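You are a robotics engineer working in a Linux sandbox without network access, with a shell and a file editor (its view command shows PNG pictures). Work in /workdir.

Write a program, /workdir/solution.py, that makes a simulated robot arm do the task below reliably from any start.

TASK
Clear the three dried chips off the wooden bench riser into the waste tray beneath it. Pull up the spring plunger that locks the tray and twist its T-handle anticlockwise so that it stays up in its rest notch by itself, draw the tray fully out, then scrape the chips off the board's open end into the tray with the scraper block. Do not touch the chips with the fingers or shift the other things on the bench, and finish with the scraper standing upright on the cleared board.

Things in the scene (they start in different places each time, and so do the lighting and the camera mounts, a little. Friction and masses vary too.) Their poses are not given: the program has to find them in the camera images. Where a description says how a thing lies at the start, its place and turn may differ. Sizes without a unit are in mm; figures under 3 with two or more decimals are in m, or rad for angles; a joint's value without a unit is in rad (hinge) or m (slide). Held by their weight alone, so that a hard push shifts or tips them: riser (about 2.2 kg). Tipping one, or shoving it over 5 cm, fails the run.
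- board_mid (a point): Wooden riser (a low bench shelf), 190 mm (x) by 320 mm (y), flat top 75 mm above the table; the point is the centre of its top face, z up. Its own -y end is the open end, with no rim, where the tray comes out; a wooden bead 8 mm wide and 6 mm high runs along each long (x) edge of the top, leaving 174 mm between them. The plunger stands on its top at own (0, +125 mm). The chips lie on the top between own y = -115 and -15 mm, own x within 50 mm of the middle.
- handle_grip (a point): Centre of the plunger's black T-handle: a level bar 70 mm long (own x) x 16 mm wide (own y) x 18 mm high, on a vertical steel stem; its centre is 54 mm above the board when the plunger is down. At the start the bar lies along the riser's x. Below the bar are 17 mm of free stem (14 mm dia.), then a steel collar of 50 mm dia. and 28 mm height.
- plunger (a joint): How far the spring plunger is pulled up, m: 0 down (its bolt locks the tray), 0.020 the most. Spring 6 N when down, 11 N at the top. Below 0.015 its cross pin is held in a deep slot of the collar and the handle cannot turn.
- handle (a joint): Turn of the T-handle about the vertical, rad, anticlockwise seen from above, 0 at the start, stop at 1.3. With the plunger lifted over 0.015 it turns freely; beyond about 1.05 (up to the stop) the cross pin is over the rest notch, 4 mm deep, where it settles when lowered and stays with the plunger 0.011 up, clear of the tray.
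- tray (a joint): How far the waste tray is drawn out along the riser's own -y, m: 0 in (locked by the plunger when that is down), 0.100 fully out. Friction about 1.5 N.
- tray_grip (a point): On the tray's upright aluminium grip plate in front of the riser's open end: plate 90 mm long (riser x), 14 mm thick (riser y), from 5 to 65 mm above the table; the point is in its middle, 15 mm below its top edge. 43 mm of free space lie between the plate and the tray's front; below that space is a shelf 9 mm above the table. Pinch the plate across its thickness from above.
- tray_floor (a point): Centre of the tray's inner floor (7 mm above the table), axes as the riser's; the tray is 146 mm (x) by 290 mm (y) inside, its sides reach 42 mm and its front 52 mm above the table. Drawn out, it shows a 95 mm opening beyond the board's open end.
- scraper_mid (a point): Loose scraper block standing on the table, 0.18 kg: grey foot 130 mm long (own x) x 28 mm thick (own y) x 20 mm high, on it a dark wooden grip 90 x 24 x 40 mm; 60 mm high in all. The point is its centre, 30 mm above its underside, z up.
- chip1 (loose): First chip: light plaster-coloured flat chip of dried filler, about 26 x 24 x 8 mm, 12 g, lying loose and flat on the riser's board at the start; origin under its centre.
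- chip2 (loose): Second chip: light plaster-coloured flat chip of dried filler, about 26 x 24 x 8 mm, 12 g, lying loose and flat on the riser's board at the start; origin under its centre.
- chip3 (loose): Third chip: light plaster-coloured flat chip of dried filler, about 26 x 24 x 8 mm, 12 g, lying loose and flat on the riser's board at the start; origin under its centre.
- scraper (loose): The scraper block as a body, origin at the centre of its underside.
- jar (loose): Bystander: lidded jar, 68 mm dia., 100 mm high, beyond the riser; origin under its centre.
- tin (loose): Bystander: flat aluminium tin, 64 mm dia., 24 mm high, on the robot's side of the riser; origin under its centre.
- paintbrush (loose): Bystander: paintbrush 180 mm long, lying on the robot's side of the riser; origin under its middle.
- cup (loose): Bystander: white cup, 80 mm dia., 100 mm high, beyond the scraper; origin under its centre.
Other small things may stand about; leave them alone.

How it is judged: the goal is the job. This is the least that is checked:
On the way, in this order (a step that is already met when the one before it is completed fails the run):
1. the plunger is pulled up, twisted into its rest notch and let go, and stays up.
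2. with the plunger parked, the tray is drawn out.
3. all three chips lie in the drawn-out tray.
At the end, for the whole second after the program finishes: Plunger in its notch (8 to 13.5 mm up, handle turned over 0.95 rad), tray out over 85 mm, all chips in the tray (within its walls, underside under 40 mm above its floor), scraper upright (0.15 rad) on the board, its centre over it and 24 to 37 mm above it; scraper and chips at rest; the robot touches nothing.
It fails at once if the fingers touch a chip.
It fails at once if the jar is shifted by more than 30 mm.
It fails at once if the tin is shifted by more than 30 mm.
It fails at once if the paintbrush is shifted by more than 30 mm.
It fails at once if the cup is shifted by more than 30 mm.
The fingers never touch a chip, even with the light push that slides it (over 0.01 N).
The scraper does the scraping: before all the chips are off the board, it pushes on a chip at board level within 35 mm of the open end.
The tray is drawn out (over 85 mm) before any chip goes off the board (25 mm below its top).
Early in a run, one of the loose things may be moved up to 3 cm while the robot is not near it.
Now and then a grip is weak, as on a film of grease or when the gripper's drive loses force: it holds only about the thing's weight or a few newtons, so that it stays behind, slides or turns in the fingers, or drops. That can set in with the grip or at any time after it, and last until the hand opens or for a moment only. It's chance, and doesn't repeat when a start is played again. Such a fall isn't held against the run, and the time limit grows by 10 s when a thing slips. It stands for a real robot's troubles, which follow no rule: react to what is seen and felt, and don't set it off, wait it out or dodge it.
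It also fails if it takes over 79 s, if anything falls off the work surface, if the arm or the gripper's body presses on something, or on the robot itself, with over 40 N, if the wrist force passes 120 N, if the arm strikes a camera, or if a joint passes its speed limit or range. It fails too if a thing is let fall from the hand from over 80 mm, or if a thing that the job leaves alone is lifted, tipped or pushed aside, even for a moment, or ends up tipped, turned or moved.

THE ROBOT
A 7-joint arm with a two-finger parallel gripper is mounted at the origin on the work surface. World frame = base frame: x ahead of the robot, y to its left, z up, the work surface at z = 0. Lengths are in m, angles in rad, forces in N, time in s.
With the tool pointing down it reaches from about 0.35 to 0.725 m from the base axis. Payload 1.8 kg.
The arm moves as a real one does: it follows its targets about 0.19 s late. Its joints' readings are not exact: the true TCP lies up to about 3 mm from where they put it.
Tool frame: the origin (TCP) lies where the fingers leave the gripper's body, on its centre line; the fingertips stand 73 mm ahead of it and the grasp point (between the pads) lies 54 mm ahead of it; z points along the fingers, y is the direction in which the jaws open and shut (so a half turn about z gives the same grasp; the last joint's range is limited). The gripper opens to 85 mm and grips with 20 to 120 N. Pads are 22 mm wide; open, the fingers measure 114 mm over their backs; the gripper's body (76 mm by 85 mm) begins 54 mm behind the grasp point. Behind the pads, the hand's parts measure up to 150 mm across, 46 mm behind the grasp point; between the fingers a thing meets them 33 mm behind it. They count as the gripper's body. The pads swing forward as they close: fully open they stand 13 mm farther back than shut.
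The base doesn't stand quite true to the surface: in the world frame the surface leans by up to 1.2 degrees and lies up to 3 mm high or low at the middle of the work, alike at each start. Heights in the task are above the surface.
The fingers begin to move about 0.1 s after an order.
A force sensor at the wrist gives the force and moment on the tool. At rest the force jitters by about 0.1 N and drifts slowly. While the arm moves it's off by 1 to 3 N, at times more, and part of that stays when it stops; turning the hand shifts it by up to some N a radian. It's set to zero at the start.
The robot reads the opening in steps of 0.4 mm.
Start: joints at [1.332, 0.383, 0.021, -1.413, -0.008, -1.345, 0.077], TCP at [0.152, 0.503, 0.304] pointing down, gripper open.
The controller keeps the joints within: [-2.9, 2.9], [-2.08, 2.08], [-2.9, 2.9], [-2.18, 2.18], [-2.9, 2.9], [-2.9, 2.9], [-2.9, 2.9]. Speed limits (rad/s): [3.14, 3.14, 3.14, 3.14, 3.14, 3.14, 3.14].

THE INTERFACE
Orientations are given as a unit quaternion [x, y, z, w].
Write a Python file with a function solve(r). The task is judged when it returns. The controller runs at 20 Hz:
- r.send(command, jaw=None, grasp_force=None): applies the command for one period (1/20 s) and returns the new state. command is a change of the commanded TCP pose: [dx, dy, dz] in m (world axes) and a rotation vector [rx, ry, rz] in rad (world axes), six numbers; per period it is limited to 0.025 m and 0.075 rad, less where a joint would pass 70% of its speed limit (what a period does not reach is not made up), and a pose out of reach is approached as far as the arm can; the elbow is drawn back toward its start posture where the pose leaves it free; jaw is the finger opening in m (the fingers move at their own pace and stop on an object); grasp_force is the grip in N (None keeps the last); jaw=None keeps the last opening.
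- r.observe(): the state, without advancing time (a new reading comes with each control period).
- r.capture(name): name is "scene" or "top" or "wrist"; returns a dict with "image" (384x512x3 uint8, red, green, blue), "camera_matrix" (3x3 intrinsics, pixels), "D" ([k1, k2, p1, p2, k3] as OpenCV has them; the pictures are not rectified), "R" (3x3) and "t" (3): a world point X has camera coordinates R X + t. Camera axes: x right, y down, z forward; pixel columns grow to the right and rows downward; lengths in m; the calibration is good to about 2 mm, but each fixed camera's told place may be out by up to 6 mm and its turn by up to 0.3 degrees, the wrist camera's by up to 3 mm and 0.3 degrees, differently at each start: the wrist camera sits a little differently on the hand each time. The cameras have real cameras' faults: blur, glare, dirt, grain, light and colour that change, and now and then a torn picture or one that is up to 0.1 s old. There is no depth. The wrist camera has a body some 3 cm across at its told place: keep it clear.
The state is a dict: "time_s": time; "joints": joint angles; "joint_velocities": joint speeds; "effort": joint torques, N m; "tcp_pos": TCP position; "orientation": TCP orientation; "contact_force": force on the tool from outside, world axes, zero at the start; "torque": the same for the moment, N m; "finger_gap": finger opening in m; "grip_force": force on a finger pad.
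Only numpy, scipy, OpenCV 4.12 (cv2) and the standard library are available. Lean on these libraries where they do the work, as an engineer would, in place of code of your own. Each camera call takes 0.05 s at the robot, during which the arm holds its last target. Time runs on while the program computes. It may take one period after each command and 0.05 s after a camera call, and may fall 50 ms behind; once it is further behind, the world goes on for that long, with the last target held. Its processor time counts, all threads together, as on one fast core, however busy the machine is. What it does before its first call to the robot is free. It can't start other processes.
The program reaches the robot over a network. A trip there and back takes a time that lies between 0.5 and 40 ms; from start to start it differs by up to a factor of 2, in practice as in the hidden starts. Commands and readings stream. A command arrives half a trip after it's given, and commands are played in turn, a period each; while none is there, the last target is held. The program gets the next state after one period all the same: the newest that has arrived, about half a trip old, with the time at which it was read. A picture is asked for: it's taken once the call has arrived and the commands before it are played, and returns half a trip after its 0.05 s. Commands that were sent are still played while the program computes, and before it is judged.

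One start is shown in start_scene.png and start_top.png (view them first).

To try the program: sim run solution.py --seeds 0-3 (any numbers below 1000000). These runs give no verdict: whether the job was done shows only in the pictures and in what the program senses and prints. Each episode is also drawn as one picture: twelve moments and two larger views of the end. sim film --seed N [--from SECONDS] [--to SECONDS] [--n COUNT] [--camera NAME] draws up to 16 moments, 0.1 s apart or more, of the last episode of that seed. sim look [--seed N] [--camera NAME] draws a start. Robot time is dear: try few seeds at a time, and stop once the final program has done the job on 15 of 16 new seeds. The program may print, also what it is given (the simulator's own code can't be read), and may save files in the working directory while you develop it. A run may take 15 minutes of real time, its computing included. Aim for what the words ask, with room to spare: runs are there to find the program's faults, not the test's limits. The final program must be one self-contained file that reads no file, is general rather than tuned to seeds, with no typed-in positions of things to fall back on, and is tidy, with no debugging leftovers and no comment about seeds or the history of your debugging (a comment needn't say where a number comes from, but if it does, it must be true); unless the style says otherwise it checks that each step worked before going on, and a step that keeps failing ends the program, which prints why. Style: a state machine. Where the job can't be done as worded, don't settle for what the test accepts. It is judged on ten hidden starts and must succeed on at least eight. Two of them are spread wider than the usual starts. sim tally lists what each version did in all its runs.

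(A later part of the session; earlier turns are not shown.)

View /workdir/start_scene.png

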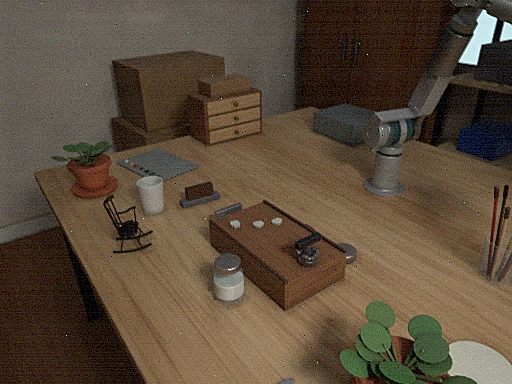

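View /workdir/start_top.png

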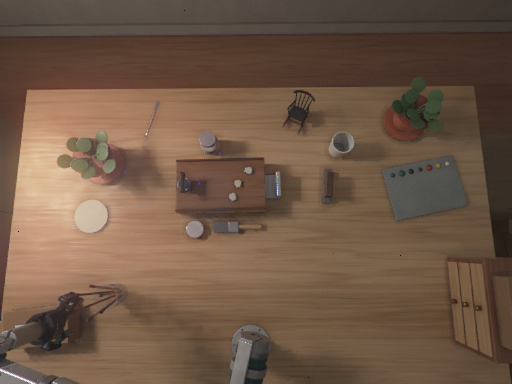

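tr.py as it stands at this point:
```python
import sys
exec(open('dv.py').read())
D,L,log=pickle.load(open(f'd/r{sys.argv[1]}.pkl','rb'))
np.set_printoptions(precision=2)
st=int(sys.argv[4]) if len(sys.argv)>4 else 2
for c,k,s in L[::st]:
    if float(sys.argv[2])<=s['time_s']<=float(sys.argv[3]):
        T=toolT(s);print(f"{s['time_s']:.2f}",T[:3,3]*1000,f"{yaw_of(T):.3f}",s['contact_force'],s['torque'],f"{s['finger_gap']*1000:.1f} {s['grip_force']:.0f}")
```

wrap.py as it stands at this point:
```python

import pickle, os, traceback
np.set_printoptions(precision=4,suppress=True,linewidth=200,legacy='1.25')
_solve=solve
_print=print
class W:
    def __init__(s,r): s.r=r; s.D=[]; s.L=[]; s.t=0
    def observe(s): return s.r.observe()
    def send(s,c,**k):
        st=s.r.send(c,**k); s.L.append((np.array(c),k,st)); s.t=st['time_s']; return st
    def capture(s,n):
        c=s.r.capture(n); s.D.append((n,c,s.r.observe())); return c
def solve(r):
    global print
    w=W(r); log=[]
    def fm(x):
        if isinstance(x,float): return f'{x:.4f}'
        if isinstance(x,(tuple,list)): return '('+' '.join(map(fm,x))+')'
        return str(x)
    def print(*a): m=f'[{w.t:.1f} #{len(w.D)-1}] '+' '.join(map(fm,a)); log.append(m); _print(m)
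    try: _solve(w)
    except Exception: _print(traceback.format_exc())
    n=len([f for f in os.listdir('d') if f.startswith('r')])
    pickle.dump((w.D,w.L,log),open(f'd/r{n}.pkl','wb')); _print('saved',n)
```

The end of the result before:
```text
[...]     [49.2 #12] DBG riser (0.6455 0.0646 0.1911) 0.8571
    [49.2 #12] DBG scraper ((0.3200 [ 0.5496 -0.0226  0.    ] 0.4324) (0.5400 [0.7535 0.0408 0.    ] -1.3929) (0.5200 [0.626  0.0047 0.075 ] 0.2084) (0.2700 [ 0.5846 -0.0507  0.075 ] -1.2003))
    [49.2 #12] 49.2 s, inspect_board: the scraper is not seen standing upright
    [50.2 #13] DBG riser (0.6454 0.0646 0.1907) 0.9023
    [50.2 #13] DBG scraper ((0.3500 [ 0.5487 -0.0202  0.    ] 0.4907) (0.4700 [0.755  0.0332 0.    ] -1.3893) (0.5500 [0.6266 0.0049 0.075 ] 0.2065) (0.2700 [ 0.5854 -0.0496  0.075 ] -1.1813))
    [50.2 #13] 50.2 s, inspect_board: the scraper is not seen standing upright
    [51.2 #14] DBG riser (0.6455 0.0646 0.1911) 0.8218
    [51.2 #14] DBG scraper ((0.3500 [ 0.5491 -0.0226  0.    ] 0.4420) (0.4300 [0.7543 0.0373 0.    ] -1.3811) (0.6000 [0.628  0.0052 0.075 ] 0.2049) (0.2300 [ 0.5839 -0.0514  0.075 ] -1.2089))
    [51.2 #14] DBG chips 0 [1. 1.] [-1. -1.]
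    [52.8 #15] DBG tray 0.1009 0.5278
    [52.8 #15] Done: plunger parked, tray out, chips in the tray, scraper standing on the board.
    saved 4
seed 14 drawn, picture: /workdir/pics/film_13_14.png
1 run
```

```bash
cd /workdir; python3 tr.py 3 17.5 20.8 ; echo; python3 tr.py 3 23.8 27.4; echo; python3 tr.py 1 24.5 27.6 3;echo; python3 tr.py 1 7.5 11.6 3; python3 - <<'E'
exec(open('dv.py').read())
ims=[]
for n,ks in ((2,[10]),(3,[6,7,8,11]),(1,[7,8,9,10,11]),(4,[11,15])):
    D,L,log=pickle.load(open(f'd/r{n}.pkl','rb')); ims+=[big(D[k],1) for k in ks]
tile(ims,4)
E
```

View /workdir/m.png

```text
17.58 [466.36 -68.81 134.19] -0.125 [-0.34 -2.05  0.42] [-0.03  0.01 -0.02] 29.9 0
17.68 [466.28 -68.87 124.31] -0.125 [-0.12 -2.24  0.07] [-0.04  0.01 -0.02] 29.9 0
17.78 [466.08 -68.87 116.63] -0.125 [-0.17 -1.66 -0.31] [-0.04  0.01 -0.02] 29.9 0
17.88 [466.09 -68.81 112.8 ] -0.125 [-0.4  -2.01  0.19] [-0.04  0.01 -0.03] 29.9 0
17.98 [466.16 -68.76 111.22] -0.125 [-0.33 -2.09  0.51] [-0.04  0.01 -0.03] 29.9 0
18.08 [466.2  -68.89 110.69] -0.126 [-0.43 -2.01  0.46] [-0.04 -0.   -0.03] 29.9 0
18.18 [466.2  -68.94 110.28] -0.126 [-0.4  -2.13  0.61] [-0.05  0.01 -0.02] 29.9 0
18.28 [466.14 -68.95 109.55] -0.126 [-0.41 -2.09  0.43] [-0.04  0.02 -0.02] 29.9 0
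18.38 [466.12 -69.   109.15] -0.126 [-0.34 -1.99  0.49] [-0.04 -0.01 -0.02] 29.9 0
18.48 [466.09 -69.02 108.87] -0.126 [-0.41 -2.1   0.51] [-0.04  0.02 -0.02] 29.9 0
18.58 [466.03 -69.01 108.62] -0.126 [-0.44 -2.05  0.58] [-0.04  0.   -0.02] 29.9 0
18.68 [465.98 -69.01 108.37] -0.126 [-0.4  -2.04  0.41] [-0.03  0.02 -0.01] 29.9 0
18.78 [465.95 -69.01 108.15] -0.126 [-0.44 -2.07  0.4 ] [-0.04  0.   -0.02] 18.1 0
18.88 [465.74 -70.41 108.31] -0.129 [-0.88 -3.97  4.08] [-0.    0.1  -0.05] 13.4 43
18.98 [465.77 -70.48 108.3 ] -0.129 [-1.77 -3.68  5.32] [ 0.02  0.27 -0.04] 13.4 43
19.08 [465.75 -70.55 108.27] -0.129 [-1.39 -2.8   5.33] [ 0.06  0.22 -0.02] 13.4 43
19.18 [465.71 -70.94 108.26] -0.129 [-1.57 -0.33  5.14] [ 0.11  0.26 -0.04] 13.4 43
19.28 [465.44 -73.08 108.3 ] -0.127 [-2.13  1.06  4.66] [ 0.04  0.3  -0.16] 13.4 43
19.38 [464.32 -81.07 108.31] -0.126 [-0.65  0.05  2.77] [ 0.02  0.05 -0.19] 13.4 43
19.48 [463.12 -89.54 108.33] -0.127 [-0.22  0.28  1.36] [ 0.11 -0.04 -0.2 ] 13.4 43
19.58 [461.76 -98.73 108.36] -0.127 [ 1.72 -0.32 -0.53] [ 0.16 -0.19 -0.17] 13.4 42
19.68 [ 460.29 -107.21  108.43] -0.128 [ 1.66  0.   -5.66] [ 0.05 -0.28 -0.17] 13.4 42
19.78 [ 458.52 -115.55  108.53] -0.129 [ 0.69 -0.45 -9.58] [-0.   -0.29 -0.2 ] 13.4 41
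19.88 [ 457.37 -123.87  109.11] -0.129 [ 0.47 -0.19 -9.26] [ 0.04 -0.18 -0.21] 13.4 41
19.98 [ 456.61 -129.41  109.33] -0.132 [ 0.38 -1.29 -9.21] [ 0.13 -0.2  -0.01] 13.4 41
20.08 [ 456.77 -129.8   109.57] -0.130 [-0.37 -4.49 -7.91] [-0.14 -0.1  -0.13] 13.4 41
20.18 [ 458.   -125.96  109.52] -0.130 [-0.23 -4.09 -7.75] [-0.2   0.04 -0.04] 13.4 41
20.28 [ 460.31 -119.68  110.1 ] -0.126 [-0.06 -1.97  0.4 ] [-0.05 -0.02 -0.02] 25.2 0
20.38 [ 461.16 -116.76  109.98] -0.120 [-0.6  -3.25  0.54] [-0.29  0.02 -0.03] 29.9 1
20.48 [ 459.9  -117.35  109.3 ] -0.131 [-0.66 -2.02 -0.11] [-0.03  0.01 -0.04] 29.9 0
20.58 [ 459.11 -116.4   110.03] -0.129 [-0.35 -2.86 -0.67] [-0.15  0.04 -0.03] 29.9 0
20.68 [ 456.97 -116.08  115.42] -0.130 [-0.41 -3.12 -1.24] [-0.19 -0.01 -0.03] 29.9 0
20.78 [ 456.04 -115.93  129.47] -0.129 [-0.27 -3.32 -1.08] [-0.24  0.04 -0.03] 29.9 1

23.80 [ 459.59 -122.42  132.9 ] -0.124 [-0.33 -1.99  0.05] [-0.05  0.01 -0.02] 29.9 0
23.90 [ 459.53 -122.27  122.99] -0.124 [-0.26 -1.96 -0.2 ] [-0.03  0.02 -0.01] 29.9 0
24.00 [ 459.33 -122.19  115.3 ] -0.124 [-0.29 -1.78 -0.19] [-0.04  0.02 -0.01] 29.9 0
24.10 [ 459.36 -122.26  111.5 ] -0.124 [-0.25 -2.25  0.14] [-0.03  0.   -0.03] 29.9 0
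24.20 [ 459.39 -122.28  109.92] -0.124 [-0.1  -2.13  0.49] [-0.04 -0.   -0.01] 29.9 0
24.30 [ 459.45 -122.25  109.32] -0.124 [-0.3  -2.03  0.64] [-0.04  0.01 -0.01] 29.9 0
24.40 [ 459.46 -122.17  109.08] -0.124 [-0.33 -1.92  0.37] [-0.05  0.01 -0.02] 29.9 0
24.50 [ 459.44 -122.12  108.96] -0.125 [-0.33 -2.07  0.4 ] [-0.03  0.01 -0.02] 29.9 0
24.60 [ 459.42 -122.08  108.89] -0.125 [-0.3  -2.13  0.42] [-0.04  0.02 -0.01] 25.2 0
24.70 [ 459.27 -123.41  109.1 ] -0.131 [-0.31 -3.3   2.1 ] [ 0.02  0.01 -0.  ] 13.4 43
24.80 [ 459.35 -123.04  109.1 ] -0.131 [-0.23 -3.01  4.03] [ 0.05  0.02 -0.05] 13.4 43
24.90 [ 459.36 -123.04  109.09] -0.130 [-0.26 -3.    4.24] [-0.01  0.03 -0.12] 13.4 43
25.00 [ 459.28 -123.26  109.01] -0.129 [ 0.17 -0.48  7.18] [ 0.12  0.   -0.14] 13.4 44
25.10 [ 459.17 -123.83  108.98] -0.127 [0.49 1.74 9.42] [ 0.12 -0.04 -0.29] 13.4 44
25.20 [ 458.24 -130.52  109.08] -0.126 [ 1.11 -0.27  4.47] [ 0.01 -0.13 -0.34] 13.4 43
25.30 [ 457.28 -137.79  109.14] -0.126 [2.03 0.11 1.12] [-0.08 -0.3  -0.33] 13.4 43
25.40 [ 456.12 -146.51  109.16] -0.126 [ 2.79 -0.58 -2.05] [-0.07 -0.47 -0.33] 13.4 42
25.50 [ 454.68 -154.16  109.21] -0.127 [ 2.03 -0.97 -4.01] [-0.06 -0.49 -0.33] 13.4 42
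25.60 [ 453.78 -158.65  109.24] -0.128 [ 1.67 -1.16 -5.25] [-0.03 -0.49 -0.3 ] 13.4 42
25.70 [ 453.42 -160.68  109.24] -0.129 [ 1.51 -0.93 -5.7 ] [ 0.01 -0.46 -0.3 ] 13.4 42
25.80 [ 453.39 -161.29  109.26] -0.128 [ 0.83 -0.67 -6.1 ] [ 0.06 -0.39 -0.34] 13.4 42
25.90 [ 453.31 -161.8   109.26] -0.128 [ 0.25 -0.31 -6.58] [ 0.06 -0.29 -0.36] 13.4 42
26.00 [ 453.24 -163.2   109.27] -0.127 [ 0.41 -0.62 -7.69] [ 0.1  -0.3  -0.37] 13.4 42
26.10 [ 453.29 -164.66  109.3 ] -0.126 [ 0.59 -0.83 -8.24] [ 0.13 -0.3  -0.35] 13.4 42
26.20 [ 453.25 -166.21  109.4 ] -0.126 [ 0.43 -0.5  -8.65] [ 0.16 -0.28 -0.34] 13.4 41
26.30 [ 453.23 -167.91  109.6 ] -0.126 [ 0.24 -0.65 -8.71] [ 0.15 -0.25 -0.35] 13.4 41
26.40 [ 453.15 -169.51  109.75] -0.125 [ 0.43 -0.48 -8.43] [ 0.17 -0.24 -0.34] 13.4 41
26.50 [ 453.05 -171.05  109.87] -0.125 [ 0.71 -0.35 -8.7 ] [ 0.19 -0.21 -0.32] 13.4 41
26.60 [ 453.18 -171.43  109.69] -0.125 [ 0.93  0.96 -8.98] [ 0.23 -0.24 -0.3 ] 13.4 41
26.70 [ 453.11 -172.87  109.75] -0.124 [ 0.89  0.66 -8.91] [ 0.29 -0.23 -0.3 ] 13.4 41
26.80 [ 452.79 -174.83  109.95] -0.123 [ 0.57  0.16 -8.77] [ 0.29 -0.21 -0.28] 13.4 41
26.90 [ 452.64 -175.51  109.97] -0.124 [ 0.86  0.3  -8.75] [ 0.3  -0.21 -0.24] 13.4 41
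27.00 [ 452.59 -175.64  109.94] -0.124 [ 0.69  0.47 -8.89] [ 0.34 -0.2  -0.23] 13.4 41
27.10 [ 452.11 -180.03  111.6 ] -0.111 [-0.59 -2.92  0.55] [-0.07  0.03 -0.03] 25.2 0
27.20 [ 452.27 -182.16  111.5 ] -0.121 [-0.26 -2.78 -0.14] [-0.07  0.01 -0.02] 29.9 0
27.30 [ 452.41 -180.04  111.4 ] -0.122 [-0.29 -2.35  0.23] [-0.04  0.01 -0.02] 29.9 0
27.40 [ 452.25 -180.16  111.36] -0.127 [-0.01 -2.07  0.05] [-0.04  0.   -0.02] 29.9 0

24.60 [ 636.63 -269.29  230.09] 0.325 [ 1.24 -1.24  1.35] [-0.03 -0.06  0.06] 51.2 0
24.75 [ 655.6  -268.    199.17] 0.294 [ 0.92 -2.43  0.08] [-0.02 -0.15  0.08] 42.2 0
24.90 [ 670.55 -263.72  171.35] 0.269 [ 2.5  -1.96 -0.85] [ 0.02 -0.23  0.09] 42.2 0
25.05 [ 676.76 -259.67  158.28] 0.258 [ 1.6  -1.97 -0.3 ] [ 0.01 -0.24  0.09] 42.2 0
25.20 [ 677.65 -260.7   149.32] 0.251 [ 1.62 -1.95 -0.19] [ 0.01 -0.23  0.1 ] 42.2 0
25.35 [ 677.11 -265.05  137.08] 0.244 [ 0.96 -3.13 -0.02] [-0.02 -0.2   0.1 ] 42.2 0
25.50 [ 677.39 -262.77  121.23] 0.247 [ 1.48 -2.34 -0.29] [ 0.04 -0.23  0.08] 42.2 0
25.65 [ 676.8  -263.41  107.2 ] 0.247 [ 1.15 -2.87 -0.86] [-0.02 -0.24  0.11] 42.2 0
25.80 [ 676.83 -262.58  100.13] 0.247 [ 1.49 -1.88 -0.45] [ 0.03 -0.23  0.1 ] 42.2 0
25.95 [ 676.88 -262.56   98.45] 0.247 [ 1.29 -2.08 -0.43] [ 0.04 -0.24  0.1 ] 42.2 0
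26.10 [ 676.77 -262.84   98.06] 0.247 [ 1.17 -2.49 -0.31] [ 0.03 -0.23  0.08] 42.2 0
26.25 [ 676.8  -262.97   98.14] 0.249 [ 1.38 -3.08 -1.73] [ 0.   -0.29  0.1 ] 22.9 78
26.40 [ 676.81 -262.86   98.12] 0.249 [ 1.89 -2.09  1.32] [ 0.08 -0.2   0.12] 22.9 79
26.55 [ 676.55 -262.81   98.07] 0.248 [ 2.2  -2.67  0.47] [ 0.01 -0.42  0.13] 22.9 79
26.70 [ 675.26 -260.54   99.12] 0.242 [ 1.39 -1.52 -2.74] [ 0.13 -0.41  0.08] 22.9 78
26.85 [ 675.48 -262.21  103.39] 0.244 [ 1.1  -2.29 -2.51] [ 0.11 -0.43  0.07] 22.9 78
27.05 [ 676.39 -262.25  107.51] 0.246 [ 1.54 -2.27 -2.52] [ 0.08 -0.43  0.11] 22.9 78
27.20 [ 676.43 -262.4   111.41] 0.247 [ 1.26 -2.53 -3.33] [ 0.08 -0.43  0.1 ] 22.9 78
27.35 [ 676.4  -263.08  125.29] 0.246 [ 1.13 -3.2  -3.26] [ 0.1  -0.43  0.1 ] 22.9 78
27.50 [ 676.67 -264.22  150.44] 0.245 [ 1.22 -2.22 -3.31] [ 0.08 -0.42  0.09] 22.9 78

7.51 [531.81 352.91 183.64] -0.053 [ 1.18 -3.66  1.39] [-0.12  0.04  0.11] 15.0 61
7.66 [531.79 352.89 183.72] -0.053 [ 1.86 -3.67 -1.65] [-0.14 -0.07  0.12] 15.0 60
7.81 [531.81 352.83 184.11] -0.054 [ 2.55 -4.14 -7.44] [-0.21 -0.19  0.11] 15.0 59
7.96 [530.39 352.82 187.61] -0.047 [ 2.99 -3.51 -8.39] [-0.01 -0.35  0.12] 15.0 59
8.11 [529.87 352.97 192.99] -0.048 [ 1.69 -4.07 -9.56] [-0.15 -0.14  0.14] 15.0 59
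8.26 [529.91 353.01 197.96] -0.050 [  1.96  -3.96 -11.15] [-0.11 -0.12  0.19] 15.0 59
8.41 [530.22 353.08 200.46] -0.052 [  1.24  -3.99 -11.39] [-0.17 -0.05  0.19] 15.0 59
8.56 [530.84 353.14 201.46] -0.053 [  1.37  -4.02 -11.41] [-0.19  0.03  0.14] 15.0 59
8.71 [531.19 353.25 202.02] -0.053 [  1.1   -4.23 -11.29] [-0.23  0.08  0.09] 15.0 59
8.86 [532.19 353.46 203.09] 0.003 [  0.99  -4.52 -11.79] [-0.3   0.11  0.08] 15.0 59
9.01 [533.66 353.75 204.29] 0.098 [  2.05  -3.84 -12.03] [-0.28  0.1   0.07] 15.0 59
9.16 [533.8  353.71 204.21] 0.211 [  1.38  -4.01 -12.4 ] [-0.3   0.13  0.06] 15.0 59
9.31 [533.84 353.64 204.12] 0.329 [  1.82  -3.65 -12.25] [-0.3   0.11  0.03] 15.0 59
9.46 [533.88 353.54 204.03] 0.448 [  1.1   -3.28 -12.35] [-0.28  0.15  0.04] 15.0 59
9.61 [533.94 353.48 204.04] 0.568 [  1.01  -3.25 -11.8 ] [-0.31  0.18  0.01] 15.0 59
9.76 [534.02 353.36 203.92] 0.687 [  0.65  -3.07 -11.74] [-0.31  0.19  0.01] 15.0 59
9.91 [534.11 353.19 203.81] 0.806 [  0.31  -1.99 -11.82] [-0.23  0.21 -0.  ] 15.0 59
10.06 [534.21 353.05 203.67] 0.925 [ -0.07  -1.74 -11.81] [-0.18  0.22 -0.01] 15.0 59
10.21 [534.29 352.96 203.54] 1.031 [ -0.03  -1.7  -11.79] [-0.14  0.23 -0.01] 15.0 59
10.36 [534.34 352.89 203.49] 1.098 [ -0.38  -0.99 -11.91] [-0.12  0.21 -0.01] 15.0 59
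10.51 [534.22 352.89 203.02] 1.129 [  0.81  -0.22 -11.77] [ 0.05  0.04 -0.01] 15.0 59
10.66 [534.05 352.96 202.64] 1.140 [  1.1   -0.67 -11.45] [ 0.01  0.02 -0.01] 15.0 59
10.81 [533.5  352.98 201.87] 1.143 [  1.06  -0.66 -11.53] [-0.01  0.03 -0.01] 15.0 59
10.96 [532.75 353.21 200.22] 1.146 [  1.02  -0.73 -10.46] [-0.02  0.02 -0.01] 15.0 59
11.11 [532.82 353.26 196.23] 1.146 [ 1.25 -0.85 -9.53] [-0.02 -0.02 -0.01] 15.0 59
11.26 [532.81 353.33 194.46] 1.147 [ 1.11 -0.75 -4.92] [ 0.01  0.03 -0.01] 15.0 60
11.41 [532.73 353.36 194.29] 1.148 [ 1.09 -0.57 -0.21] [ 0.03  0.02 -0.02] 15.0 61
11.56 [530.43 355.41 193.05] 1.150 [0.1  0.12 0.62] [0.02 0.01 0.  ] 35.9 0
```

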